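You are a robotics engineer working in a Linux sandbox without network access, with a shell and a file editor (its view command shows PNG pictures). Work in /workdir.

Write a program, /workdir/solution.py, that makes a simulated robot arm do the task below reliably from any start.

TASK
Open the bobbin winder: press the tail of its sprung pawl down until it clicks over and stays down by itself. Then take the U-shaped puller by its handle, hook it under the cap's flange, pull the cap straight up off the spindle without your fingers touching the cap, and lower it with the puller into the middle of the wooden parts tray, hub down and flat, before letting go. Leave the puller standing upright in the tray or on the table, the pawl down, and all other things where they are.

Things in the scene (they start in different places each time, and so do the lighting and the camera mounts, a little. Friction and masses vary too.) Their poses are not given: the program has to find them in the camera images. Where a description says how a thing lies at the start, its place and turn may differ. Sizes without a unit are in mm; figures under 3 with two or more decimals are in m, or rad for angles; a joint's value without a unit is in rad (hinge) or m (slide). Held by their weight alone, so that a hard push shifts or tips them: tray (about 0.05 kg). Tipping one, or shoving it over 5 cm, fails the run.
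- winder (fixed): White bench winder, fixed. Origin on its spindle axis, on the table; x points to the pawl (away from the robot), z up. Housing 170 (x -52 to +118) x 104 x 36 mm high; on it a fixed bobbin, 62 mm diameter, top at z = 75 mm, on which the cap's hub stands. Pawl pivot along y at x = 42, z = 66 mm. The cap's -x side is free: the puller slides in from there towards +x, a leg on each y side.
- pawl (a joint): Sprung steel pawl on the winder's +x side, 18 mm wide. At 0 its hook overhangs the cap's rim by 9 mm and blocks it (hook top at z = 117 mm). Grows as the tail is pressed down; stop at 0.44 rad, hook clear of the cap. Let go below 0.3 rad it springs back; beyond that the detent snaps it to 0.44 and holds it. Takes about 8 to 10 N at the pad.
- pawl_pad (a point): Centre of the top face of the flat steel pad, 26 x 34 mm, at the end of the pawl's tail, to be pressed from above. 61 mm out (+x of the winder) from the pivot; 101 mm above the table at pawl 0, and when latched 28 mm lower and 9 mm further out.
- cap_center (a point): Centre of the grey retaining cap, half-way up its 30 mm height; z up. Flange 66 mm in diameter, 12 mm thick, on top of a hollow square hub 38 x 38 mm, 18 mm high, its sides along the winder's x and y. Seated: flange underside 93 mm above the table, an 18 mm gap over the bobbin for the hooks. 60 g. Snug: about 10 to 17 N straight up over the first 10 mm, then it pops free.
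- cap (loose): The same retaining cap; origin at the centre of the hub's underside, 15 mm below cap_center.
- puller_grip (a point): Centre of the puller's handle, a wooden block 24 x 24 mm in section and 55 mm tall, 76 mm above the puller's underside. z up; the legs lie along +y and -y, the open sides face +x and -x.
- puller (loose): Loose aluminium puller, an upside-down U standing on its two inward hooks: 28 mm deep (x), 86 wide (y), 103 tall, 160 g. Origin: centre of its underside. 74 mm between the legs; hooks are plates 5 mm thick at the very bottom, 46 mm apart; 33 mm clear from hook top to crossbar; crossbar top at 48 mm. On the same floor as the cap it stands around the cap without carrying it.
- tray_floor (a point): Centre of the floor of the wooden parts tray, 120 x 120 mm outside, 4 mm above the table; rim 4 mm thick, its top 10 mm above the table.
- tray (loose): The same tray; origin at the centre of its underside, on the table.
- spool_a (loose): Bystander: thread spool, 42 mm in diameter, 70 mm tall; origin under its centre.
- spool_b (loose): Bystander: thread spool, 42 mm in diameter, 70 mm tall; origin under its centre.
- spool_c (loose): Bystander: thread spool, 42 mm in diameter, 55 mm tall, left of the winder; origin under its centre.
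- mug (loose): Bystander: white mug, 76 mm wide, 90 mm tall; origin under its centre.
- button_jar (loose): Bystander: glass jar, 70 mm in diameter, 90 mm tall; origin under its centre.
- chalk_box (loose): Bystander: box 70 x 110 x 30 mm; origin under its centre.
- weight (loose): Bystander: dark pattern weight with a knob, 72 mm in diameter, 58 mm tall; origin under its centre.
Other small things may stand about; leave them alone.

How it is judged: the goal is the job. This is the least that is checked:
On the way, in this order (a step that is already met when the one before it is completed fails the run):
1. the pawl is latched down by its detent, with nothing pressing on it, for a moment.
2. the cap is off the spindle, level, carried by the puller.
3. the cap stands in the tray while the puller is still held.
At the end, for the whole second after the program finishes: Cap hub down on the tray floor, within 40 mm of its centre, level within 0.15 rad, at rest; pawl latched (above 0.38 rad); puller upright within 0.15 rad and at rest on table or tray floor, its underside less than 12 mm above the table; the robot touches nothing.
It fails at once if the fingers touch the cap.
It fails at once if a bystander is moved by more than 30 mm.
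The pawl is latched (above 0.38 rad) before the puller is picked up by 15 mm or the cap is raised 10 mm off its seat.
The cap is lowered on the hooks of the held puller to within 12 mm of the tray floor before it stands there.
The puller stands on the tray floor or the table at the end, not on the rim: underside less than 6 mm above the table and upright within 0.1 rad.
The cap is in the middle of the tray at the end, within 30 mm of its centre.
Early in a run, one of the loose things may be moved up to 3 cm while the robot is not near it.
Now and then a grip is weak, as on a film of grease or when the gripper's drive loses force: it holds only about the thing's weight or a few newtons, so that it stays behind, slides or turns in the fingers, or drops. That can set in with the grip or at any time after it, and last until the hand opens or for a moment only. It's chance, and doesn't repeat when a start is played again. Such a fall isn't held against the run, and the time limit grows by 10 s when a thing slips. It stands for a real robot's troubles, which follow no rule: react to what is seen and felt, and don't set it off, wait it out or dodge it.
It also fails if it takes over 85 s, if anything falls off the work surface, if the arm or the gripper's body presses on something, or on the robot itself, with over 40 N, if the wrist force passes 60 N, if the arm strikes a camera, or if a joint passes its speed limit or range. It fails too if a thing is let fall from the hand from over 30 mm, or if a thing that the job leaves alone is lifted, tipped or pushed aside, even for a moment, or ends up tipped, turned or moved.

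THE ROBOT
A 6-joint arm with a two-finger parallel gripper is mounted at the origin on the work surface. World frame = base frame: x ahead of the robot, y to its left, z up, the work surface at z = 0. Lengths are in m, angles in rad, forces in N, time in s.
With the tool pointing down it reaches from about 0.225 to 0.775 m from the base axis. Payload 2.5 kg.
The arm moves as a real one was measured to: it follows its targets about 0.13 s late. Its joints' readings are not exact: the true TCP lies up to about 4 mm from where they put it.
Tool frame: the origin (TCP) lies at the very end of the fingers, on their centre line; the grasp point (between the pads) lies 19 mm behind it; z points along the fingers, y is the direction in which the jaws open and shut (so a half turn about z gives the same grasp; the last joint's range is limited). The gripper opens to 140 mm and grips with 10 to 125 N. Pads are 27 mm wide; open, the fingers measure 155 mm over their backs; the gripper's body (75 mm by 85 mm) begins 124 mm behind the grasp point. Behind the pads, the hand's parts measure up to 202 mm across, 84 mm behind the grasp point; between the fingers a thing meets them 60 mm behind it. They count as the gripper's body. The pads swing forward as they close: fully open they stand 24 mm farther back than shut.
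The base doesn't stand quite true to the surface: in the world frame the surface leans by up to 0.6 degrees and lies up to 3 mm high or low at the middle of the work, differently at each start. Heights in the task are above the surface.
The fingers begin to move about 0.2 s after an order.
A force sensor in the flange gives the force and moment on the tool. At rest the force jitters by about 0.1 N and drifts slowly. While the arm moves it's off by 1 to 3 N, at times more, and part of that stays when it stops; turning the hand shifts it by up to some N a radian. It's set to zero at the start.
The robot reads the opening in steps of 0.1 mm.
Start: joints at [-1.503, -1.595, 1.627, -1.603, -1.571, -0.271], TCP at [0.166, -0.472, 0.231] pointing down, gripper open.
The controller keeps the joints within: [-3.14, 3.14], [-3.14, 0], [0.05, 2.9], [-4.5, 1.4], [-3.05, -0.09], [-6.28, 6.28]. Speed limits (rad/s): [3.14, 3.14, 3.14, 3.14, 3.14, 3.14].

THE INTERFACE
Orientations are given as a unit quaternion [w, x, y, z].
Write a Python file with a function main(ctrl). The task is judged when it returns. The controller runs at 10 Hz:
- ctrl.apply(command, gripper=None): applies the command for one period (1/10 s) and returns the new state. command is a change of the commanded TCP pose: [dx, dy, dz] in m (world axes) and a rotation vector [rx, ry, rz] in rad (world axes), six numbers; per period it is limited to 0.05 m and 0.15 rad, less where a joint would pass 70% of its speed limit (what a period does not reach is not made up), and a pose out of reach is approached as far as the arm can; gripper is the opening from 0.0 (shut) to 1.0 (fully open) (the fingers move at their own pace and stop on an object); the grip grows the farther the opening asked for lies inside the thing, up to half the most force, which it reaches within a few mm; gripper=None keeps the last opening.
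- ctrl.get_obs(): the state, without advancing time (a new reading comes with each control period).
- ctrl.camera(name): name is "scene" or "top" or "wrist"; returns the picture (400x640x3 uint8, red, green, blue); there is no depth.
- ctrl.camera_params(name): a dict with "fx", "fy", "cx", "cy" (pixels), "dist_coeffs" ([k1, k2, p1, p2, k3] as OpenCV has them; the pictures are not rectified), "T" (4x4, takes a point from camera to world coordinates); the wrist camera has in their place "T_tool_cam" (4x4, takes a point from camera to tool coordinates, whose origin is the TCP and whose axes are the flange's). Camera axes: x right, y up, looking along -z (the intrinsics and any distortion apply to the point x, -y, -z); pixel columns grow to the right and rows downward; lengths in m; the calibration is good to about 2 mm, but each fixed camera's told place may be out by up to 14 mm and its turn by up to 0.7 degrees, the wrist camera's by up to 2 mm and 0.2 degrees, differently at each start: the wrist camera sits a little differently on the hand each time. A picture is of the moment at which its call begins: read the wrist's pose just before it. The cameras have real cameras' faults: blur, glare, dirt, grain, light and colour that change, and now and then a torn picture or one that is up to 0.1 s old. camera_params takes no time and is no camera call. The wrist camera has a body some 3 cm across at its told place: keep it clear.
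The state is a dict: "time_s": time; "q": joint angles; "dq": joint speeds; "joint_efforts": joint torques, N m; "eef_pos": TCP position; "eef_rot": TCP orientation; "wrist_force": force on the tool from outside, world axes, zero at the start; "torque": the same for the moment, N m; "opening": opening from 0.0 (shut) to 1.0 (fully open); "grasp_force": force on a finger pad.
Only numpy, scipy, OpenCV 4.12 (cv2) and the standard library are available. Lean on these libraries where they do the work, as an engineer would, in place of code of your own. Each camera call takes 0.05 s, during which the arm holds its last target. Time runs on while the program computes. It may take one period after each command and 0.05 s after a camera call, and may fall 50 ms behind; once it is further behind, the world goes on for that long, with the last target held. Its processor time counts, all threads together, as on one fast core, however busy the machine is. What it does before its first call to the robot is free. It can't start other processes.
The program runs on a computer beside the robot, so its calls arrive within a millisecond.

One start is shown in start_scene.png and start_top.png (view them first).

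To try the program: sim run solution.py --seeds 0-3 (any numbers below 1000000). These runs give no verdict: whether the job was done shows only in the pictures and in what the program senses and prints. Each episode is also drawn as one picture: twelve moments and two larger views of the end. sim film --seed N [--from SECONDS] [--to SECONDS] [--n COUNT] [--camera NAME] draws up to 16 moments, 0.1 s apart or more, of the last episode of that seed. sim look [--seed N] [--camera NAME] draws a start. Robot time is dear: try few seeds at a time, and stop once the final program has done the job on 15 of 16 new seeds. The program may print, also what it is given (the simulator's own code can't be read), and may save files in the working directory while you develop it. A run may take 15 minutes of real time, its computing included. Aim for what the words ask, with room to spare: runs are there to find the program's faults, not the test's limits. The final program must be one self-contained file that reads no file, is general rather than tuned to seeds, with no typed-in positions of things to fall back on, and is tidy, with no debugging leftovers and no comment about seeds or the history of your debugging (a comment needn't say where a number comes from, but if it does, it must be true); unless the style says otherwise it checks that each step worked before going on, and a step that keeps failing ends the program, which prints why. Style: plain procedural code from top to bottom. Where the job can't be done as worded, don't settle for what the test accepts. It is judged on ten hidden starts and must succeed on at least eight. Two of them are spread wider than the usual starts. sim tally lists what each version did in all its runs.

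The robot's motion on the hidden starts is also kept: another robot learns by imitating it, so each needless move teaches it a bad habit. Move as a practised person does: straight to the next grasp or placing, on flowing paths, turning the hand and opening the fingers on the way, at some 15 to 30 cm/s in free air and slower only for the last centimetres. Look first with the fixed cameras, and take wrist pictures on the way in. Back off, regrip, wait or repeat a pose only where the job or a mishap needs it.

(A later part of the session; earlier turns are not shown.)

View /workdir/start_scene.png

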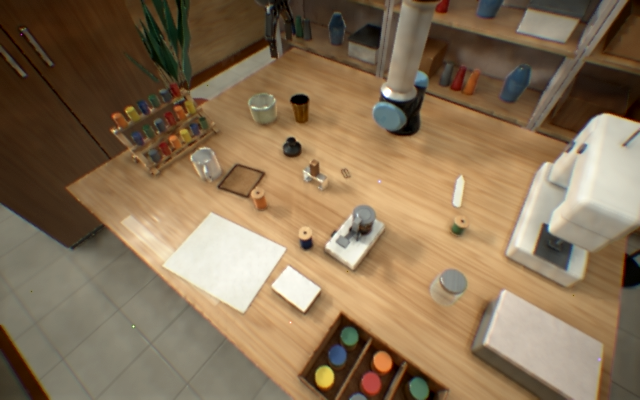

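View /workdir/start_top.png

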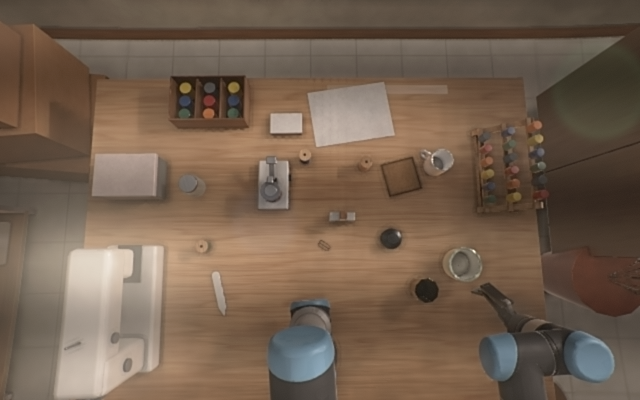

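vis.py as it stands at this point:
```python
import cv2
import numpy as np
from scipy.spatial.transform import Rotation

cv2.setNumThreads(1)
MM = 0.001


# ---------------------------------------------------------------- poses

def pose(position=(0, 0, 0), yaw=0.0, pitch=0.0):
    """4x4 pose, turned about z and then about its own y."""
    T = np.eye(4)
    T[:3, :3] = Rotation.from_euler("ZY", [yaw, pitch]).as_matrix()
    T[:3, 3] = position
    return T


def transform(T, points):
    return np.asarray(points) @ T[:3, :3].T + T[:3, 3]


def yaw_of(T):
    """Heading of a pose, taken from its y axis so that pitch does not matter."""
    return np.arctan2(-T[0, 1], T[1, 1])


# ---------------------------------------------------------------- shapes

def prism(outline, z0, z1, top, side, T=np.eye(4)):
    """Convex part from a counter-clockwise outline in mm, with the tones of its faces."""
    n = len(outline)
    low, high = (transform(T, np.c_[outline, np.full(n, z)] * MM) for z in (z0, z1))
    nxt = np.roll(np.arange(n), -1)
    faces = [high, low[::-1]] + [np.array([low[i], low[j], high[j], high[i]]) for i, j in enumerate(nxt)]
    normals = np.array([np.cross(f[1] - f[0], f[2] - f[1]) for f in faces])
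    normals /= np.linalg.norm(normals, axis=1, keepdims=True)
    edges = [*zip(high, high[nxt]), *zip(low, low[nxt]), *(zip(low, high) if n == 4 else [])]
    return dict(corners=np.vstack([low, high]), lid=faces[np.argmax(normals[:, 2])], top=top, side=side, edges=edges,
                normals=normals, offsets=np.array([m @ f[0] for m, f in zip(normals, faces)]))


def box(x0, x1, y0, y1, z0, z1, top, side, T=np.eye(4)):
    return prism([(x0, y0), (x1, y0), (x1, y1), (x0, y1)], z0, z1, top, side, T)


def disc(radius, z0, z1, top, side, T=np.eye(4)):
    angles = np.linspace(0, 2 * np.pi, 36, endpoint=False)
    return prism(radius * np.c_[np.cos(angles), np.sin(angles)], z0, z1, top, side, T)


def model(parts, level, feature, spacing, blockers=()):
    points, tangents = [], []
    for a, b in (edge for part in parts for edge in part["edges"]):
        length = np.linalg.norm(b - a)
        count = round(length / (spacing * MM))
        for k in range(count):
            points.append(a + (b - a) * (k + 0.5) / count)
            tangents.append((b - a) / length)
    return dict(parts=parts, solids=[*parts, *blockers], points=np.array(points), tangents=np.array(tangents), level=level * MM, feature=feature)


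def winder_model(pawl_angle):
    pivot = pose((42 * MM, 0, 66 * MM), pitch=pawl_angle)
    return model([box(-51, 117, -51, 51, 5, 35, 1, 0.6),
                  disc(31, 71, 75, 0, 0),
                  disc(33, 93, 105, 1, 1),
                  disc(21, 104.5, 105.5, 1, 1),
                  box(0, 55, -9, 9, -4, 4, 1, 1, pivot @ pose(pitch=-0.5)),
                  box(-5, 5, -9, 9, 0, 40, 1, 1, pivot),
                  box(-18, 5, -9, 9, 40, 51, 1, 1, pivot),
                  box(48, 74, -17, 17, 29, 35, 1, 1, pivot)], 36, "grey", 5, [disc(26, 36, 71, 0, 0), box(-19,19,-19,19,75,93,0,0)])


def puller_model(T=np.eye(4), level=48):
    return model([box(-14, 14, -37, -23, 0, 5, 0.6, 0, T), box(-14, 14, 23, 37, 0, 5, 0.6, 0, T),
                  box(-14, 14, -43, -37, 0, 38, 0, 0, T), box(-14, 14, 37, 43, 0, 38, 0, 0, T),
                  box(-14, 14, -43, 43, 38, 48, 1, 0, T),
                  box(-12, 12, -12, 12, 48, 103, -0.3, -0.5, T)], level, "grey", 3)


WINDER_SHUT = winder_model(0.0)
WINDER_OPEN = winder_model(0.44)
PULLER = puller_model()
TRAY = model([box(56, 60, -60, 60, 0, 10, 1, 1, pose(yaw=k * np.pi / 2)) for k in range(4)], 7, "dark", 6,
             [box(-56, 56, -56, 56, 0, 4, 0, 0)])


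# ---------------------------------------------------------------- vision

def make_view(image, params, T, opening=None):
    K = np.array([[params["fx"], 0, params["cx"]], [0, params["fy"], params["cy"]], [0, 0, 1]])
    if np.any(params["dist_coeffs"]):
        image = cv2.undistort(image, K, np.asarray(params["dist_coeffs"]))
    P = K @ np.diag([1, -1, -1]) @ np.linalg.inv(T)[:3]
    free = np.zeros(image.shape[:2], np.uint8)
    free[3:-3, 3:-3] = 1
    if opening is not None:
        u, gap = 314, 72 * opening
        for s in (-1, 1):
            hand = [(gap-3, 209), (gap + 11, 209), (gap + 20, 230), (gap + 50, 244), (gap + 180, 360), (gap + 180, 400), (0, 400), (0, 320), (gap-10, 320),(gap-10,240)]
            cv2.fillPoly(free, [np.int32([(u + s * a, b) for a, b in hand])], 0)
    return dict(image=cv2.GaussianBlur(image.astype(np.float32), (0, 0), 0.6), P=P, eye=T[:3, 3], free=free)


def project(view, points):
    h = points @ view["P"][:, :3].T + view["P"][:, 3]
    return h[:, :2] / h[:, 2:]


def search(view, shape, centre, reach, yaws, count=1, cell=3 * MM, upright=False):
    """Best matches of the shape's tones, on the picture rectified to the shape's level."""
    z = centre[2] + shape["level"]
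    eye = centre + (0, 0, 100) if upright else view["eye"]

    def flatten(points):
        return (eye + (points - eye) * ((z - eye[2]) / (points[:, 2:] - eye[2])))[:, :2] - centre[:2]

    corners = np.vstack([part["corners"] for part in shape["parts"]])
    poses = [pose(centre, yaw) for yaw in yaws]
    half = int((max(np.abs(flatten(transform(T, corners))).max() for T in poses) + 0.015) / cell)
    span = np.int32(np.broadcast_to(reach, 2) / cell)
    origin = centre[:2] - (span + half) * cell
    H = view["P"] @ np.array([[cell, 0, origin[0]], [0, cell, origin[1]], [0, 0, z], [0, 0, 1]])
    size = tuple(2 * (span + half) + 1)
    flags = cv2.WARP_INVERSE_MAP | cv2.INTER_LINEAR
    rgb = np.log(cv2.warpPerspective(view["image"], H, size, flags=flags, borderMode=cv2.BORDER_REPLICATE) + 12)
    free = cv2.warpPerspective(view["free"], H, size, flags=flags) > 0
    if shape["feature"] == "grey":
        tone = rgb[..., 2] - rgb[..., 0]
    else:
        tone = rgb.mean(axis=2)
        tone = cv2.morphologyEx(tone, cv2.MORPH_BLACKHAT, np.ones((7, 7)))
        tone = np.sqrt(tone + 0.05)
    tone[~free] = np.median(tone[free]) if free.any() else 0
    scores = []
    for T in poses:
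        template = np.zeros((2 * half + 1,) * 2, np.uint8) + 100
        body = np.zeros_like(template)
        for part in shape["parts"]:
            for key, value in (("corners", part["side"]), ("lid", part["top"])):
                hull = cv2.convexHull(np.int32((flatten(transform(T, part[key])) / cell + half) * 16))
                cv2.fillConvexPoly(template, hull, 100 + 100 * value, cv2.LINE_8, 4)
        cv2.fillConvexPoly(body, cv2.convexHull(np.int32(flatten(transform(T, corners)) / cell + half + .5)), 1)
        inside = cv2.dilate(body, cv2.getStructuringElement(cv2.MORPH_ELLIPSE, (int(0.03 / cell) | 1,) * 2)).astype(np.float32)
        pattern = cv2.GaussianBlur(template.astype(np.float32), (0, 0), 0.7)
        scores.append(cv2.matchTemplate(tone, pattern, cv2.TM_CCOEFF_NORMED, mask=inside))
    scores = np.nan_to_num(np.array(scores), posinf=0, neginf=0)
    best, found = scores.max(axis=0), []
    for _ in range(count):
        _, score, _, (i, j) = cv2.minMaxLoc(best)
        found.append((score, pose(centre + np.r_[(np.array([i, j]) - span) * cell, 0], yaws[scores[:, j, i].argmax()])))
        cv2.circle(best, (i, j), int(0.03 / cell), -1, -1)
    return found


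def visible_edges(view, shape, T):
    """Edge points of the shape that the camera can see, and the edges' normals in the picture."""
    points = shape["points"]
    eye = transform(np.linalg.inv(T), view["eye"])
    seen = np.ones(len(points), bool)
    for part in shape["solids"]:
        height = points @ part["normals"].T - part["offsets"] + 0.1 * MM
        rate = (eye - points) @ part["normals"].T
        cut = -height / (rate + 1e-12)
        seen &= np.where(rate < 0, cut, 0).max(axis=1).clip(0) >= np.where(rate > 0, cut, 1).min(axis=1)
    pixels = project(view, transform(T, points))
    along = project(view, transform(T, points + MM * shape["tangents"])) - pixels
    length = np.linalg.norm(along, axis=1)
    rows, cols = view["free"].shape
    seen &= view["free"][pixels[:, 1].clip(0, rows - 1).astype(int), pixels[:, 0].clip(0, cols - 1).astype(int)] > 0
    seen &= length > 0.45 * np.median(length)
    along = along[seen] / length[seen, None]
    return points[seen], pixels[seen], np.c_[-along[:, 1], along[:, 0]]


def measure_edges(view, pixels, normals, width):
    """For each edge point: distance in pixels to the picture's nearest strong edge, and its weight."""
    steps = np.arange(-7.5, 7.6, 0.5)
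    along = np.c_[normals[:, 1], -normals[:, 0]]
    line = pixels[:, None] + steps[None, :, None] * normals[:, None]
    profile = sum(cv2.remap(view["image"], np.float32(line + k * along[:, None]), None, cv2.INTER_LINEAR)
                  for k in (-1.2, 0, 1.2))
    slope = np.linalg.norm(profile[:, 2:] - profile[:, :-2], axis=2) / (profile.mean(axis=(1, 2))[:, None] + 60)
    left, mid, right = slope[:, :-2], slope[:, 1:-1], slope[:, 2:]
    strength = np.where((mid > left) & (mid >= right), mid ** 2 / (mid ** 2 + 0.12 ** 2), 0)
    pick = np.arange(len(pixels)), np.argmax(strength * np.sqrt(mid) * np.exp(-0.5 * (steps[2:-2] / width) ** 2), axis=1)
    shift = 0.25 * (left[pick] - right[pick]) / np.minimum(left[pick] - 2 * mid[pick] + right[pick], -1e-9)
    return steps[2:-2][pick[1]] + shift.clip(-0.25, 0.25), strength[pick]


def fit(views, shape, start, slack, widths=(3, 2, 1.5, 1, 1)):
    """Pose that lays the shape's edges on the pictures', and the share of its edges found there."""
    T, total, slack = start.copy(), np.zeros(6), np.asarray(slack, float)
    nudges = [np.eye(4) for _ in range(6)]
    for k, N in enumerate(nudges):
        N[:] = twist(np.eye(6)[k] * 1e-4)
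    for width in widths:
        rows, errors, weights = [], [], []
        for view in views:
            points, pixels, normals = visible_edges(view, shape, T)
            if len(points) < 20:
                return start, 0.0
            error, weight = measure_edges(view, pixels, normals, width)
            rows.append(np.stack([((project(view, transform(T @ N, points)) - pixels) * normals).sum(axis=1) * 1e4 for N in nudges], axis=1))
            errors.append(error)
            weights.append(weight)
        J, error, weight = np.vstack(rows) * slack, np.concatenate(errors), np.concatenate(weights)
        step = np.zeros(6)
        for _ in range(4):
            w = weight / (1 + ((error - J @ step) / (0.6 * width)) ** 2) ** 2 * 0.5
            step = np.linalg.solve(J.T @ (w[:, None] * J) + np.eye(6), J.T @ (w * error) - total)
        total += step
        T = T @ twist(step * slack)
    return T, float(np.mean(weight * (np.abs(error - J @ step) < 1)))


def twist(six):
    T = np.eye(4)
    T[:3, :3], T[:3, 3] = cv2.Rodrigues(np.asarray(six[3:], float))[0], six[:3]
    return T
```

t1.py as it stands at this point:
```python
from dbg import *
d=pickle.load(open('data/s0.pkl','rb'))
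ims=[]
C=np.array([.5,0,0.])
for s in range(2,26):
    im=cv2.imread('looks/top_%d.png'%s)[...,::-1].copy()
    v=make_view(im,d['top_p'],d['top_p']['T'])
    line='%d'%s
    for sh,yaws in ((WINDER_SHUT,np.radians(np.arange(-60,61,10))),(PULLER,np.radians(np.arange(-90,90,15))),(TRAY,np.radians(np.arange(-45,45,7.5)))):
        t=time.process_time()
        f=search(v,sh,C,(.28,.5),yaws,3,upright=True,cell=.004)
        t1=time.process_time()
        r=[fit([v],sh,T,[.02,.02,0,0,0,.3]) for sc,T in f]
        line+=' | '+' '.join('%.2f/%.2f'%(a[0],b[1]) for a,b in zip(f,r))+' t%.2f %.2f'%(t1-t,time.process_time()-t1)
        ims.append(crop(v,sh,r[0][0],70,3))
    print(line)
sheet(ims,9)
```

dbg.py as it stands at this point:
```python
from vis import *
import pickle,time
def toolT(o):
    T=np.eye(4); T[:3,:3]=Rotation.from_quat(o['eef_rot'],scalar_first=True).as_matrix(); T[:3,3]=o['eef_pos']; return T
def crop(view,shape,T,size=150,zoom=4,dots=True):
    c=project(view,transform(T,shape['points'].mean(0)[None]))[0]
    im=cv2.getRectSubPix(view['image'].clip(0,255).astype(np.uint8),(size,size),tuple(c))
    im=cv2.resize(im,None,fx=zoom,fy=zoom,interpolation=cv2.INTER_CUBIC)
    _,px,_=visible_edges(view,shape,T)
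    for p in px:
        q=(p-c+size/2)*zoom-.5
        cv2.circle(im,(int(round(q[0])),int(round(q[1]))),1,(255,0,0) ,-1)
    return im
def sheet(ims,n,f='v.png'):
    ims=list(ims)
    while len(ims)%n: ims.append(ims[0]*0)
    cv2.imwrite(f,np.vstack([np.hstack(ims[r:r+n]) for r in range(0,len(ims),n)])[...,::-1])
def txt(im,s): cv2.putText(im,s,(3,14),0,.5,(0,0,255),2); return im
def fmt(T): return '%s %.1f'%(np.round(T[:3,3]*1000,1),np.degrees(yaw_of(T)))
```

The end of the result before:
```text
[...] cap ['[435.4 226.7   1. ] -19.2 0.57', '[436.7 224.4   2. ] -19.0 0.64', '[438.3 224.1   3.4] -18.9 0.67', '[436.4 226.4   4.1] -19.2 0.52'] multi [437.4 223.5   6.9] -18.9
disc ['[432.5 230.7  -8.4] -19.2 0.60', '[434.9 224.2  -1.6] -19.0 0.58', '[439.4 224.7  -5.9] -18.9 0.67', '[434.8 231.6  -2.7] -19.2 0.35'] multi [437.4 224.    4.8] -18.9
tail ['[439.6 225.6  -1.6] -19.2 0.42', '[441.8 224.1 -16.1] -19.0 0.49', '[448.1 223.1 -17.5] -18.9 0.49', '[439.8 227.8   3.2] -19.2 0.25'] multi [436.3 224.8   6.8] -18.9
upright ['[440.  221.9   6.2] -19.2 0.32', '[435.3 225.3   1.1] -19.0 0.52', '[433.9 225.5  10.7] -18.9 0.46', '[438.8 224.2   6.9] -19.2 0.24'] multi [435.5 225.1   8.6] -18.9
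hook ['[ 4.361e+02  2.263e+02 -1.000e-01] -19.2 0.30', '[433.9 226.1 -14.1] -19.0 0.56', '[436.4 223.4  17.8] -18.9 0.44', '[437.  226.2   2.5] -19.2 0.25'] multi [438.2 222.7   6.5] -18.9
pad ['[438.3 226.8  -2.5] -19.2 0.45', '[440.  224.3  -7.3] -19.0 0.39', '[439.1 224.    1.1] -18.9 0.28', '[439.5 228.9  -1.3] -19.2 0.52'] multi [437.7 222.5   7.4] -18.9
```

```bash
cd /workdir; cat > solution.py <<'E'
"""Open the bobbin winder and move its cap to the parts tray with the puller.

Things are found by matching their known shapes: roughly in the top picture, then
finely in wrist pictures taken on the way in. Contacts are guarded by the wrist force.
"""
import cv2
import numpy as np
from scipy import fft
from scipy.spatial.transform import Rotation

cv2.setNumThreads(1)

MM = 0.001
DT = 0.1                    # control period
ACCELERATION = 0.7          # m/s^2
TURN_SPEED = 1.2            # rad/s
TURN_ACCELERATION = 3.0     # rad/s^2
FAST = 0.28                 # m/s, in free air
UP = np.array([0.0, 0.0, 1.0])

SHUT, AJAR, GRIP = 0.0, 0.4, 0.08   # gripper openings: pressing, around the handle, holding it
GRIP_HEIGHT = 58 * MM       # fingertips above the puller's underside
HOOK_HEIGHT = 81.5 * MM     # puller's underside with the hooks midway between bobbin and flange
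CARRY_HEIGHT = 130 * MM     # puller's underside in transit, above the winder and the bystanders
TRIES = 4


class Failure(Exception):
    """The job cannot go on."""


class Slip(Exception):
    """The puller has moved in the fingers or left them."""


# ---------------------------------------------------------------- poses

def pose(position=(0, 0, 0), yaw=0.0, pitch=0.0):
    """4x4 pose, turned about z and then about its own y."""
    return twist([*position, 0, 0, yaw]) @ twist([0, 0, 0, 0, pitch, 0])


def twist(six):
    """4x4 pose from a position and a rotation vector."""
    T = np.eye(4)
    T[:3, :3], T[:3, 3] = cv2.Rodrigues(np.asarray(six[3:], float))[0], six[:3]
    return T


def transform(T, points):
    return np.asarray(points) @ T[:3, :3].T + T[:3, 3]


def yaw_of(T):
    """Heading of a pose, taken from its y axis so that pitch does not matter."""
    return np.arctan2(-T[0, 1], T[1, 1])


def turned_towards(T, yaw, symmetry):
    """The equivalent pose of a symmetric thing whose heading is nearest to yaw."""
    return T @ pose(yaw=symmetry * round((yaw - yaw_of(T)) / symmetry))


DOWN = twist([0, 0, 0, np.pi, 0, 0])    # the hand pointing down, its camera towards +x


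# ---------------------------------------------------------------- shapes (sizes in mm)

def prism(outline, z0, z1, top, side, T):
    """Convex part over a counter-clockwise outline; top and side are the tones of its faces."""
    n = len(outline)
    low, high = (transform(T, np.c_[outline, np.full(n, z)] * MM) for z in (z0, z1))
    after = np.roll(np.arange(n), -1)
    faces = [high, low[::-1]] + [np.array([low[i], low[j], high[j], high[i]]) for i, j in enumerate(after)]
    normals = np.array([np.cross(f[1] - f[0], f[2] - f[1]) for f in faces])
    normals /= np.linalg.norm(normals, axis=1, keepdims=True)
    return dict(corners=np.vstack([low, high]), lid=faces[np.argmax(normals[:, 2])], top=top, side=side,
                edges=[*zip(high, high[after]), *zip(low, low[after]), *(zip(low, high) if n == 4 else [])],
                normals=normals, offsets=np.array([m @ f[0] for m, f in zip(normals, faces)]))


def box(x0, x1, y0, y1, z0, z1, top=0, side=0, T=np.eye(4)):
    return prism([(x0, y0), (x1, y0), (x1, y1), (x0, y1)], z0, z1, top, side, T)


def disc(radius, z0, z1, top=0, side=0):
    angles = np.linspace(0, 2 * np.pi, 36, endpoint=False)
    return prism(radius * np.c_[np.cos(angles), np.sin(angles)], z0, z1, top, side, np.eye(4))


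def shape_of(parts, spacing, level=0, tone="grey", blockers=()):
    """Parts with points along their edges. Blockers only hide edges; level is the main face's height."""
    points, tangents = [], []
    for a, b in (edge for part in parts for edge in part["edges"]):
        length = np.linalg.norm(b - a)
        count = round(length / (spacing * MM))
        points += [a + (b - a) * (k + 0.5) / count for k in range(count)]
        tangents += [(b - a) / length] * count
    return dict(parts=parts, solids=[*parts, *blockers], points=np.array(points), tangents=np.array(tangents),
                level=level * MM, tone=tone)


def pawl_parts(angle):
    pivot = pose((42 * MM, 0, 66 * MM), pitch=angle)
    return [box(0, 55, -9, 9, -4, 4, 1, 1, pivot @ pose(pitch=-0.5)),   # tail
            box(-5, 5, -9, 9, 0, 40, 1, 1, pivot),                      # upright
            box(-18, 5, -9, 9, 40, 51, 1, 1, pivot),                    # hook
            box(48, 74, -17, 17, 29, 35, 1, 1, pivot)]                  # pad


def cap_parts(z):
    """Flange and its centre plate, for a hub whose underside is at z."""
    return [disc(33, z + 18, z + 30, 1, 1), disc(20.5, z + 29.5, z + 30.5, 1, 1)]


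def puller_parts(T=np.eye(4)):
    return [box(-14, 14, -37, -23, 0, 5, 0.6, 0, T), box(-14, 14, 23, 37, 0, 5, 0.6, 0, T),     # hooks
            box(-14, 14, -43, -37, 0, 38, 0, 0, T), box(-14, 14, 37, 43, 0, 38, 0, 0, T),       # legs
            box(-14, 14, -43, 43, 38, 48, 1, 0, T),                                             # crossbar
            box(-12, 12, -12, 12, 48, 103, -0.3, -0.5, T)]                                      # handle


BODY = [box(-51.3, 117.3, -51.3, 51.3, 5, 35, 1, 0.6), disc(31, 71, 75), *cap_parts(75)]
CORE = [box(-22, 22, -22, 22, 36, 71), box(-19, 19, -19, 19, 75, 93)]
WINDER_SHUT = shape_of(BODY + pawl_parts(0.0), 5, 36, blockers=CORE)
WINDER_OPEN = shape_of(BODY + pawl_parts(0.44), 5, 36, blockers=CORE)
PAWL_SHUT = shape_of(pawl_parts(0.0)[2:], 2)
PAWL_OPEN = shape_of(pawl_parts(0.44)[2:], 2)
PULLER = shape_of(puller_parts(), 3, 48)
HOOKED_CAP = shape_of(cap_parts(-13), 2, blockers=puller_parts())
TRAY = shape_of([box(56, 60, -60, 60, 0, 10, 1, 1, pose(yaw=k * np.pi / 2)) for k in range(4)], 6, 7, "dark",
                [box(-56, 56, -56, 56, 0, 4)])

# How far a fit may stray from its start, along and about x, y and z
STANDING = (0.02, 0.02, 0.005, 0, 0, 0.3)
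SLIDING = (0.02, 0.02, 0, 0, 0, 0.3)
IN_HAND = (0.005, 0.003, 0.003, 0, 0.03, 0.005)


# ---------------------------------------------------------------- vision

def make_view(image, params, T):
    """A pinhole picture with its projection, and a mask of the pixels that may be used."""
    K = np.array([[params["fx"], 0, params["cx"]], [0, params["fy"], params["cy"]], [0, 0, 1]])
    if np.any(params["dist_coeffs"]):
        image = cv2.undistort(image, K, np.asarray(params["dist_coeffs"]))
    free = np.zeros(image.shape[:2], np.uint8)
    free[3:-3, 3:-3] = 1
    return dict(image=cv2.GaussianBlur(image.astype(np.float32), (0, 0), 0.6), free=free, eye=T[:3, 3],
                P=K @ np.diag([1, -1, -1]) @ np.linalg.inv(T)[:3])


def fixed_view(arm, name):
    params = arm["ctrl"].camera_params(name)
    return make_view(arm["ctrl"].camera(name), params, params["T"])


def wrist_view(arm):
    """Wrist picture with the hand masked out."""
    params, hand = arm["ctrl"].camera_params("wrist"), hand_pose(arm)
    view = make_view(arm["ctrl"].camera("wrist"), params, hand @ params["T_tool_cam"])
    view["hand"] = hand
    u, v = project(view, hand[None, :3, 3])[0]
    gap = 72 * arm["state"]["opening"]
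    outline = np.array([(gap - 3, -12), (gap + 11, -12), (gap + 20, 9), (gap + 50, 23), (gap + 180, 139),
                        (gap + 180, 200), (0, 200), (0, 100), (gap - 10, 100), (gap - 10, 19)])
    for side in (-1, 1):
        cv2.fillPoly(view["free"], [np.int32(outline * (side, 1) + (u, v))], 0)
    return view


def hide(view, shape, T):
    """Mask out the pixels that a thing covers."""
    for part in shape["solids"]:
        hull = cv2.convexHull(np.int32(project(view, transform(T, part["corners"]))))
        cv2.fillConvexPoly(view["free"], hull, 0)
        cv2.polylines(view["free"], [hull], True, 0, 6)


def project(view, points):
    h = points @ view["P"][:, :3].T + view["P"][:, 3]
    return h[:, :2] / h[:, 2:]


def search(view, shape, centre, reach, yaws, count=1, cell=4 * MM):
    """Best (score, pose) matches of a shape's tones, in the picture rectified to the shape's level."""
    z, eye = centre[2] + shape["level"], view["eye"]

    def flatten(T, points):
        points = transform(T, points)
        return ((eye + (points - eye) * (z - eye[2]) / (points[:, 2:] - eye[2])) - centre)[:, :2] / cell

    corners = np.vstack([part["corners"] for part in shape["parts"]])
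    poses = [pose(centre, yaw) for yaw in yaws]
    margin = round(0.015 / cell)
    half = int(max(np.abs(flatten(T, corners)).max() for T in poses)) + margin + 1
    span = np.int32(np.broadcast_to(reach, 2) / cell)
    x0, y0 = centre[:2] - (span + half) * cell
    H = view["P"] @ np.array([[cell, 0, x0], [0, cell, y0], [0, 0, z], [0, 0, 1]])
    size = [fft.next_fast_len(int(n), real=True) for n in 2 * (span + half) + 1]
    flags = cv2.WARP_INVERSE_MAP | cv2.INTER_LINEAR
    free = cv2.warpPerspective(view["free"], H, size, flags=flags) > 0
    if not free.any():
        return []
    rgb = np.log(cv2.warpPerspective(view["image"], H, size, flags=flags, borderMode=cv2.BORDER_REPLICATE) + 12)
    if shape["tone"] == "grey":     # metal and paint are bluer than wood
        tone = rgb[..., 2] - rgb[..., 0]
    else:                           # thin dark lines
        tone = np.sqrt(cv2.morphologyEx(rgb.mean(axis=2), cv2.MORPH_BLACKHAT, np.ones((5, 5))) + 0.05)
    tone = np.where(free, tone - np.median(tone[free]), 0)
    spectra = fft.rfft2(np.array([tone, tone, tone ** 2]))

    scores = []
    for T in poses:
        pattern, window = np.zeros((2, 2 * half + 1, 2 * half + 1), np.float32)
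        for part in shape["parts"]:
            for points, value in ((part["corners"], part["side"]), (part["lid"], part["top"])):
                hull = cv2.convexHull(np.int32((flatten(T, points) + half) * 16))
                cv2.fillConvexPoly(pattern, hull, value, cv2.LINE_8, 4)
        hull = cv2.convexHull(np.int32(flatten(T, corners) + half + 0.5))
        cv2.fillConvexPoly(window, hull, 1)
        cv2.polylines(window, [hull], True, 1, 2 * margin)
        pattern = cv2.GaussianBlur(pattern, (0, 0), 0.7)
        pattern = (pattern - pattern[window > 0].mean()) * window
        kernels = fft.rfft2(np.array([pattern / np.linalg.norm(pattern), window]), tone.shape).conj()
        match, total, squares = fft.irfft2(spectra * kernels[[0, 1, 1]], tone.shape)
        score = match / np.sqrt(np.maximum(squares - total ** 2 / window.sum(), 0) + 1e-4 * window.sum())
        scores.append(score[:2 * span[1] + 1, :2 * span[0] + 1])

    scores, found = np.array(scores), []
    best = scores.max(axis=0)
    for _ in range(count):
        _, score, _, (i, j) = cv2.minMaxLoc(best)
        found.append((score, pose(centre + np.r_[((i, j) - span) * cell, 0], yaws[scores[:, j, i].argmax()])))
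        cv2.circle(best, (i, j), int(0.03 / cell), -1, -1)
    return found


def visible_edges(view, shape, T):
    """The shape's edge points that the camera can see, their pixels, and their normals in the picture."""
    points, eye = shape["points"], transform(np.linalg.inv(T), view["eye"])
    pixels = project(view, transform(T, points))
    along = project(view, transform(T, points + MM * shape["tangents"])) - pixels
    length = np.linalg.norm(along, axis=1)
    cols, rows = np.int32(pixels.clip(0, np.array(view["free"].shape[::-1]) - 1)).T
    seen = (view["free"][rows, cols] > 0) & (length > 0.45 * np.median(length))
    for part in shape["solids"]:    # hidden if the ray to the eye enters a part before it leaves it
        height = part["normals"] @ points.T - part["offsets"][:, None] + 0.1 * MM
        rate = part["normals"] @ (eye - points).T
        cut = -height / (rate + 1e-12)
        seen &= np.where(rate < 0, cut, 0).max(axis=0) >= np.where(rate > 0, cut, 1).min(axis=0)
    along = along[seen] / length[seen, None]
    return points[seen], pixels[seen], along[:, ::-1] * (-1, 1)


def measure_edges(view, pixels, normals, width):
    """Offset along each normal to the picture's edge within some width, and that edge's strength (0 to 1)."""
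    steps = np.arange(-7.5, 7.6, 0.5)
    line = pixels[:, None] + steps[:, None] * normals[:, None]
    along = (normals[:, ::-1] * (1, -1))[:, None]
    profile = sum(cv2.remap(view["image"], np.float32(line + k * along), None, cv2.INTER_LINEAR)
                  for k in (-1.2, 0, 1.2))
    slope = np.linalg.norm(profile[:, 2:] - profile[:, :-2], axis=2) / (profile.mean(axis=(1, 2))[:, None] + 60)
    steps, left, mid, right = steps[2:-2], slope[:, :-2], slope[:, 1:-1], slope[:, 2:]
    strength = np.where((mid > left) & (mid >= right), mid ** 2 / (mid ** 2 + 0.12 ** 2), 0)
    best = np.argmax(strength * np.sqrt(mid) * np.exp(-0.5 * (steps / width) ** 2), axis=1)
    left, mid, right, strength = (a[np.arange(len(best)), best] for a in (left, mid, right, strength))
    return steps[best] + (0.25 * (left - right) / np.minimum(left - 2 * mid + right, -1e-9)).clip(-0.25, 0.25), strength


def fit(view, shape, T, slack, widths=(3, 2, 1.5, 1, 1)):
    """Pose that lays a shape's edges on the picture's, and how well they match there (0 to 1)."""
    strayed = np.zeros(6)
    for width in widths:
        points, pixels, normals = visible_edges(view, shape, T)
        if len(points) < 0.1 * len(shape["points"]):
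            return T, 0.0
        error, strength = measure_edges(view, pixels, normals, width)
        J = np.transpose([((project(view, transform(T @ twist(nudge), points)) - pixels) * normals).sum(axis=1)
                          for nudge in 1e-4 * np.eye(6)]) * 1e4 * slack
        step = np.zeros(6)
        for _ in range(4):
            weight = 0.5 * strength / (1 + ((error - J @ step) / (0.6 * width)) ** 2) ** 2
            step = np.linalg.solve(J.T @ (weight[:, None] * J) + np.eye(6), J.T @ (weight * error) - strayed)
        strayed += step
        T = T @ twist(step * slack)
    return T, float(np.mean(strength * (np.abs(error - J @ step) < 1)))


def find(view, shape, yaws, cell):
    """Best (score, pose) of a shape anywhere on the part of the table that the arm works over."""
    found = []
    for y in (-0.33, 0.0, 0.33):
        found += search(view, shape, np.array([0.5, y, 0.0]), (0.28, 0.17), yaws, 3, cell)
    ranked = []
    for _, T in sorted(found, key=lambda match: -match[0])[:3]:
        score, T = search(view, shape, T[:3, 3], 0.02, yaw_of(T) + np.radians([-10, -5, 0, 5, 10]))[0]
        T, quality = fit(view, shape, T, SLIDING, (2, 1.5, 1))
        ranked.append((score + quality, T))
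    return max(ranked, key=lambda match: match[0])


def sight(view, thing):
    """Look for a thing near where it was last seen. Its pose becomes the median of the last three sightings."""
    yaws = yaw_of(thing["pose"]) + np.radians(np.arange(-24, 25, 8))
    for score, T in search(view, thing["shape"], thing["pose"][:3, 3], 0.055, yaws):
        T, quality = fit(view, thing["shape"], T, STANDING)
        print("   sight", thing["name"], np.round(T[:3, 3] * 1000, 1), round(np.degrees(yaw_of(T)), 1), round(score, 2), round(quality, 2))  # DEV
        if score > 0.55 and quality > 0.25:
            thing["seen"].append([*T[:3, 3], yaw_of(T)])
            recent = thing["seen"][-3:] if len(thing["seen"]) > 2 else thing["seen"][-1:]
            *position, yaw = np.median(recent, axis=0)
            thing["pose"] = pose(position, yaw)


# ---------------------------------------------------------------- motion

def hand_pose(arm):
    state = arm["state"]
    return twist([*state["eef_pos"], *Rotation.from_quat(state["eef_rot"], scalar_first=True).as_rotvec()])


def limited(vector, most):
    return vector * min(1.0, most / (np.linalg.norm(vector) + 1e-12))


def closing(offset, speed, acceleration):
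    """Velocity along an offset from which it is just possible to stop at its end."""
    brake = acceleration * DT
    return limited(offset / DT, min(speed, np.sqrt(brake ** 2 / 4 + 2 * acceleration * np.linalg.norm(offset)) - brake / 2))


def step(arm, goal, speed, axis=None):
    """One period towards a goal, with limited acceleration; returns the distance left.

    With an axis, the hand closes in on the goal's line along that axis at full pace,
    and the speed applies along the line only.
    """
    target = arm["target"]
    offset = goal[:3, 3] - target[:3, 3]
    turn = Rotation.from_matrix(goal[:3, :3] @ target[:3, :3].T).as_rotvec()
    if axis is None:
        velocity = closing(offset, speed, 0.8 * ACCELERATION)
        turn_speed = min(TURN_SPEED, 0.1 + 1.3 * np.linalg.norm(turn) * speed / (np.linalg.norm(offset) + MM))
    else:
        along = axis * (axis @ offset)
        velocity = closing(along, speed, 0.8 * ACCELERATION) + closing(offset - along, FAST, 0.8 * ACCELERATION)
        turn_speed = TURN_SPEED
    arm["velocity"] += limited(velocity - arm["velocity"], ACCELERATION * DT)
    arm["spin"] += limited(closing(turn, turn_speed, 0.8 * TURN_ACCELERATION) - arm["spin"], TURN_ACCELERATION * DT)
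    command = np.r_[arm["velocity"], arm["spin"]] * DT
    target[:3, :3] = twist(command)[:3, :3] @ target[:3, :3]
    target[:3, 3] += command[:3]
    arm["state"] = arm["ctrl"].apply(command, arm["grip"])
    arm["ticks"] += 1
    return np.linalg.norm(goal[:3, 3] - target[:3, 3]) + 0.05 * np.linalg.norm(turn - command[3:])


def move(arm, goal, speed=FAST, near=0.3 * MM, axis=None):
    """Head for a goal and hand over to the next move, still under way, once this near to it."""
    while step(arm, goal, speed, axis) > near:
        pass


def hold(arm, periods):
    arm["velocity"][:] = arm["spin"][:] = 0
    for _ in range(periods):
        step(arm, arm["target"].copy(), FAST)


def raised(T, height):
    return pose((0, 0, height)) @ T


def force(arm):
    return np.array(arm["state"]["wrist_force"])


# ---------------------------------------------------------------- the job

def survey(arm):
    """Rough poses of the winder, the puller and the tray."""
    things, view = [], fixed_view(arm, "top")
    for name, shape, yaws, cell in (("winder", WINDER_SHUT, np.arange(-60, 61, 12), 7 * MM),
                                    ("puller", PULLER, np.arange(-90, 90, 15), 4 * MM),
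                                    ("tray", TRAY, np.arange(-45, 45, 9), 5 * MM)):
        for _ in range(TRIES):
            score, T = find(view, shape, np.radians(yaws), cell)
            print("survey", name, np.round(T[:3, 3] * 1000, 1), round(np.degrees(yaw_of(T)), 1), round(score, 2))  # DEV
            if score > 0.95:
                break
            view = fixed_view(arm, "top")
        else:
            raise Failure(f"the {name} is not to be seen")
        things.append(dict(name=name, shape=shape, pose=T, seen=[]))
    return things


def press_pawl(arm, winder):
    def tip(x, z):
        return winder["pose"] @ pose((x * MM, 0, z * MM)) @ DOWN

    arm["grip"] = SHUT
    while (left := step(arm, tip(100, 155), FAST)) > 0.03:
        if left < 0.22 and (arm["ticks"] % 2 == 0 or left < 0.1):
            sight(wrist_view(arm), winder)
    move(arm, tip(105, 108), 0.12, 0.003, UP)
    rest, peak = force(arm)[2], 0.0
    while step(arm, tip(110, 77), 0.04 if peak < 4 or arm["target"][2, 3] > tip(0, 90)[2, 3] else 0.02) > 0.3 * MM:
        push = force(arm)[2] - rest
        peak = max(peak, push)
        if push > 22 or (peak > 6 and push < 0.4 * peak):
            break
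    move(arm, tip(108, 165), FAST, 0.035, UP)


def main(ctrl):
    arm = dict(ctrl=ctrl, state=ctrl.get_obs(), velocity=np.zeros(3), spin=np.zeros(3), grip=1.0, ticks=0)
    arm["target"] = hand_pose(arm)
    winder, puller, tray = survey(arm)
    press_pawl(arm, winder)
    winder["shape"] = WINDER_OPEN
    puller["pose"] = turned_towards(puller["pose"], yaw_of(winder["pose"]), np.pi)
    arm["grip"] = AJAR
    n = 0
    while (left := step(arm, raised(puller["pose"], 0.165) @ DOWN, FAST)) > 0.03:
        n += 1
        if n in (4, 6):
            view = wrist_view(arm)
            print("pawl", [fit(view, s, winder["pose"], SLIDING)[1] for s in (PAWL_SHUT, PAWL_OPEN)])
        elif left < 0.2 and arm["ticks"] % 2 == 0:
            view = wrist_view(arm)
            sight(view, puller)
            sight(view, tray)
    while (left := step(arm, raised(puller["pose"], GRIP_HEIGHT) @ DOWN, 0.12, UP)) > 0.3 * MM:
        if left > 0.045 and arm["ticks"] % 2 == 0:
            sight(wrist_view(arm), puller)
    arm["grip"] = GRIP
    hold(arm, 8)
    grip = np.linalg.inv(hand_pose(arm)) @ puller["pose"]

    def feel(view):
        T, q = fit(view, PULLER, view["hand"] @ grip, IN_HAND)
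        G = np.linalg.inv(view["hand"] @ DOWN) @ T
        print("   hand", arm["state"]["time_s"], np.round(G[:3, 3] * 1000, 1), np.round(Rotation.from_matrix(G[:3, :3]).as_rotvec(True), 1), round(q, 2))
        return np.linalg.inv(view["hand"]) @ T
    grip = feel(wrist_view(arm))
    move(arm, raised(arm["target"], CARRY_HEIGHT), FAST, 0.055)

    def at(thing, x, z):
        return thing["pose"] @ pose((x, 0, z)) @ pose(-transform(DOWN, grip[:3, 3])) @ DOWN
    while (left := step(arm, at(winder, -0.085, CARRY_HEIGHT), FAST)) > 0.04:
        if arm["ticks"] % 3 == 0:
            feel(wrist_view(arm))
    move(arm, at(winder, -0.08, HOOK_HEIGHT), 0.15, 0.008)
    winder["seen"] = []
    while step(arm, at(winder, -0.04, HOOK_HEIGHT), 0.06, winder["pose"][:3, 0]) > 0.012:
        view = wrist_view(arm)
        hide(view, PULLER, feel(view) @ np.eye(4) * 0 + view["hand"] @ grip)
        sight(view, winder)
    rest = force(arm)
    while step(arm, at(winder, 0, HOOK_HEIGHT), 0.05, winder["pose"][:3, 0]) > 0.3 * MM:
        if np.linalg.norm(force(arm) - rest) > 8:
            raise Failure("blocked")
    hold(arm, 1)
    move(arm, at(winder, 0, HOOK_HEIGHT + 0.022), 0.025, 0.002)
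    move(arm, at(winder, 0, CARRY_HEIGHT + 0.015), 0.15, 0.015)
    tray["pose"] = turned_towards(tray["pose"], yaw_of(winder["pose"]), np.pi / 2)
    tray["seen"] = []
    while step(arm, at(tray, 0, CARRY_HEIGHT + 0.005), 0.25) > 0.035:
        if arm["ticks"] % 3 == 0:
            view = wrist_view(arm)
            T = view["hand"] @ feel(view)
            C, q = fit(view, HOOKED_CAP, T, SLIDING)
            print("   cap", np.round((np.linalg.inv(T) @ C)[:3, 3] * 1000, 1), round(q, 2))
            hide(view, HOOKED_CAP, T)
            sight(view, tray)
    move(arm, at(tray, 0, 0.022), 0.15, 0.003, UP)
    move(arm, at(tray, 0, 0.010), 0.04, 0.002, UP)
    rest = force(arm)
    while step(arm, at(tray, 0, -0.005), 0.01, UP) > 0.3 * MM and force(arm)[2] - rest[2] < 5:
        pass
    hold(arm, 2)
    arm["grip"] = AJAR
    hold(arm, 5)
    move(arm, raised(arm["target"], 0.09), 0.2)
    hold(arm, 2)
    wrist_view(arm)
E
cat > mkdev.sh <<'E'
#!/bin/bash
# dev.py = solution + recorder
cat solution.py > dev.py
cat >> dev.py <<'F'

import pickle, os
_main = main
class _Rec:
    def __init__(s, c): s.c=c; s.log=[]; s.pics=[]; s.params={n:c.camera_params(n) for n in ('top','scene','wrist')}
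    def get_obs(s): return s.c.get_obs()
    def camera_params(s,n): return s.c.camera_params(n)
    def apply(s,cmd,g=None):
        o=s.c.apply(cmd,g); s.log.append((np.array(cmd),g,o)); return o
    def camera(s,n):
        o=s.c.get_obs(); im=s.c.camera(n); s.pics.append((n,o,im)); return im
def main(ctrl):
    r=_Rec(ctrl)
    try: _main(r)
    finally:
        k=len([f for f in os.listdir('data') if f.startswith('r')])
        pickle.dump((r.log,r.pics,r.params),open('data/r%d.pkl'%k,'wb')); print('saved r%d'%k)
F
E
chmod +x mkdev.sh; ./mkdev.sh
sed -i 's/from vis import/from solution import/' dbg.py
cat > t1.py <<'E'
from dbg import *
import glob
d=pickle.load(open('data/s0.pkl','rb'))
ims=[]
for f in sorted(glob.glob('looks/top_*.png'),key=lambda s:int(s[10:-4])):
    v=make_view(cv2.imread(f)[...,::-1].copy(),d['top_p'],d['top_p']['T'])
    line=f
    for sh,yaws,cell in ((WINDER_SHUT,np.arange(-60,61,12),.007),(PULLER,np.arange(-90,90,15),.004),(TRAY,np.arange(-45,45,9),.005)):
        t=time.process_time()
        sc,T=find(v,sh,np.radians(yaws),cell)
        line+=' | %.2f %s t%.2f'%(sc,np.round(T[:2,3],2),time.process_time()-t)
        ims.append(crop(v,sh,T,70,2))
    print(line)
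sheet(ims,12)
E
export OMP_NUM_THREADS=1 OPENBLAS_NUM_THREADS=1; python3 t1.py
```

```text
looks/top_2.png | 1.54 [0.42 0.19] t0.16 | 1.31 [ 0.6  -0.27] t0.16 | 1.43 [ 0.57 -0.04] t0.11
looks/top_3.png | 1.61 [0.51 0.1 ] t0.16 | 1.24 [ 0.45 -0.11] t0.12 | 1.46 [ 0.58 -0.38] t0.08
looks/top_4.png | 1.47 [0.57 0.21] t0.13 | 1.22 [ 0.49 -0.31] t0.16 | 1.31 [ 0.44 -0.14] t0.13
looks/top_5.png | 1.58 [0.56 0.12] t0.17 | 1.11 [ 0.5  -0.37] t0.15 | 1.63 [ 0.58 -0.23] t0.09
looks/top_6.png | 1.53 [0.48 0.21] t0.13 | 1.44 [ 0.59 -0.18] t0.12 | 1.39 [ 0.42 -0.27] t0.09
looks/top_7.png | 1.65 [0.46 0.18] t0.12 | 1.31 [ 0.39 -0.36] t0.10 | 1.63 [ 0.61 -0.15] t0.07
looks/top_8.png | 1.59 [0.52 0.15] t0.11 | 1.50 [ 0.49 -0.1 ] t0.12 | 1.37 [ 0.44 -0.27] t0.09
looks/top_9.png | 1.62 [0.57 0.08] t0.11 | 1.36 [ 0.59 -0.09] t0.10 | 1.43 [ 0.43 -0.26] t0.08
looks/top_10.png | 1.57 [0.56 0.17] t0.12 | 1.28 [ 0.49 -0.04] t0.10 | 1.63 [ 0.6 -0.2] t0.10
looks/top_11.png | 1.46 [0.43 0.25] t0.12 | 1.19 [ 0.55 -0.08] t0.10 | 1.27 [ 0.56 -0.41] t0.08
looks/top_12.png | 1.61 [0.58 0.2 ] t0.12 | 1.44 [ 0.57 -0.14] t0.10 | 1.52 [ 0.42 -0.21] t0.09
looks/top_13.png | 1.60 [0.54 0.12] t0.10 | 1.19 [ 0.54 -0.44] t0.10 | 1.54 [ 0.51 -0.17] t0.09
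looks/top_14.png | 1.66 [0.47 0.08] t0.11 | 1.29 [ 0.61 -0.07] t0.10 | 1.59 [ 0.57 -0.21] t0.08
looks/top_15.png | 1.54 [0.63 0.14] t0.11 | 1.46 [ 0.62 -0.23] t0.10 | 1.45 [ 0.47 -0.05] t0.08
looks/top_16.png | 1.65 [0.5  0.03] t0.11 | 1.43 [ 0.6  -0.29] t0.10 | 1.51 [ 0.57 -0.14] t0.12
looks/top_17.png | 1.62 [0.6  0.12] t0.16 | 1.42 [ 0.53 -0.12] t0.15 | 1.49 [ 0.52 -0.25] t0.12
looks/top_18.png | 1.65 [0.45 0.04] t0.16 | 1.34 [ 0.49 -0.19] t0.15 | 1.50 [ 0.61 -0.34] t0.12
looks/top_19.png | 1.70 [0.43 0.09] t0.15 | 1.35 [ 0.41 -0.26] t0.15 | 1.38 [ 0.5 -0.1] t0.12
looks/top_20.png | 1.68 [0.49 0.05] t0.15 | 1.26 [ 0.48 -0.33] t0.15 | 1.57 [ 0.65 -0.16] t0.10
looks/top_21.png | 1.60 [0.58 0.06] t0.19 | 1.26 [ 0.64 -0.21] t0.17 | 1.51 [ 0.49 -0.12] t0.14
looks/top_22.png | 1.64 [0.53 0.05] t0.18 | 1.30 [ 0.44 -0.09] t0.17 | 1.46 [ 0.54 -0.21] t0.14
looks/top_23.png | 1.58 [0.54 0.06] t0.18 | 1.48 [ 0.52 -0.14] t0.16 | 1.47 [ 0.48 -0.34] t0.13
looks/top_24.png | 1.63 [0.48 0.09] t0.18 | 1.49 [ 0.51 -0.18] t0.17 | 1.45 [ 0.41 -0.24] t0.13
looks/top_25.png | 1.50 [0.49 0.04] t0.18 | 1.32 [ 0.57 -0.37] t0.12 | 1.23 [ 0.46 -0.23] t0.08
```

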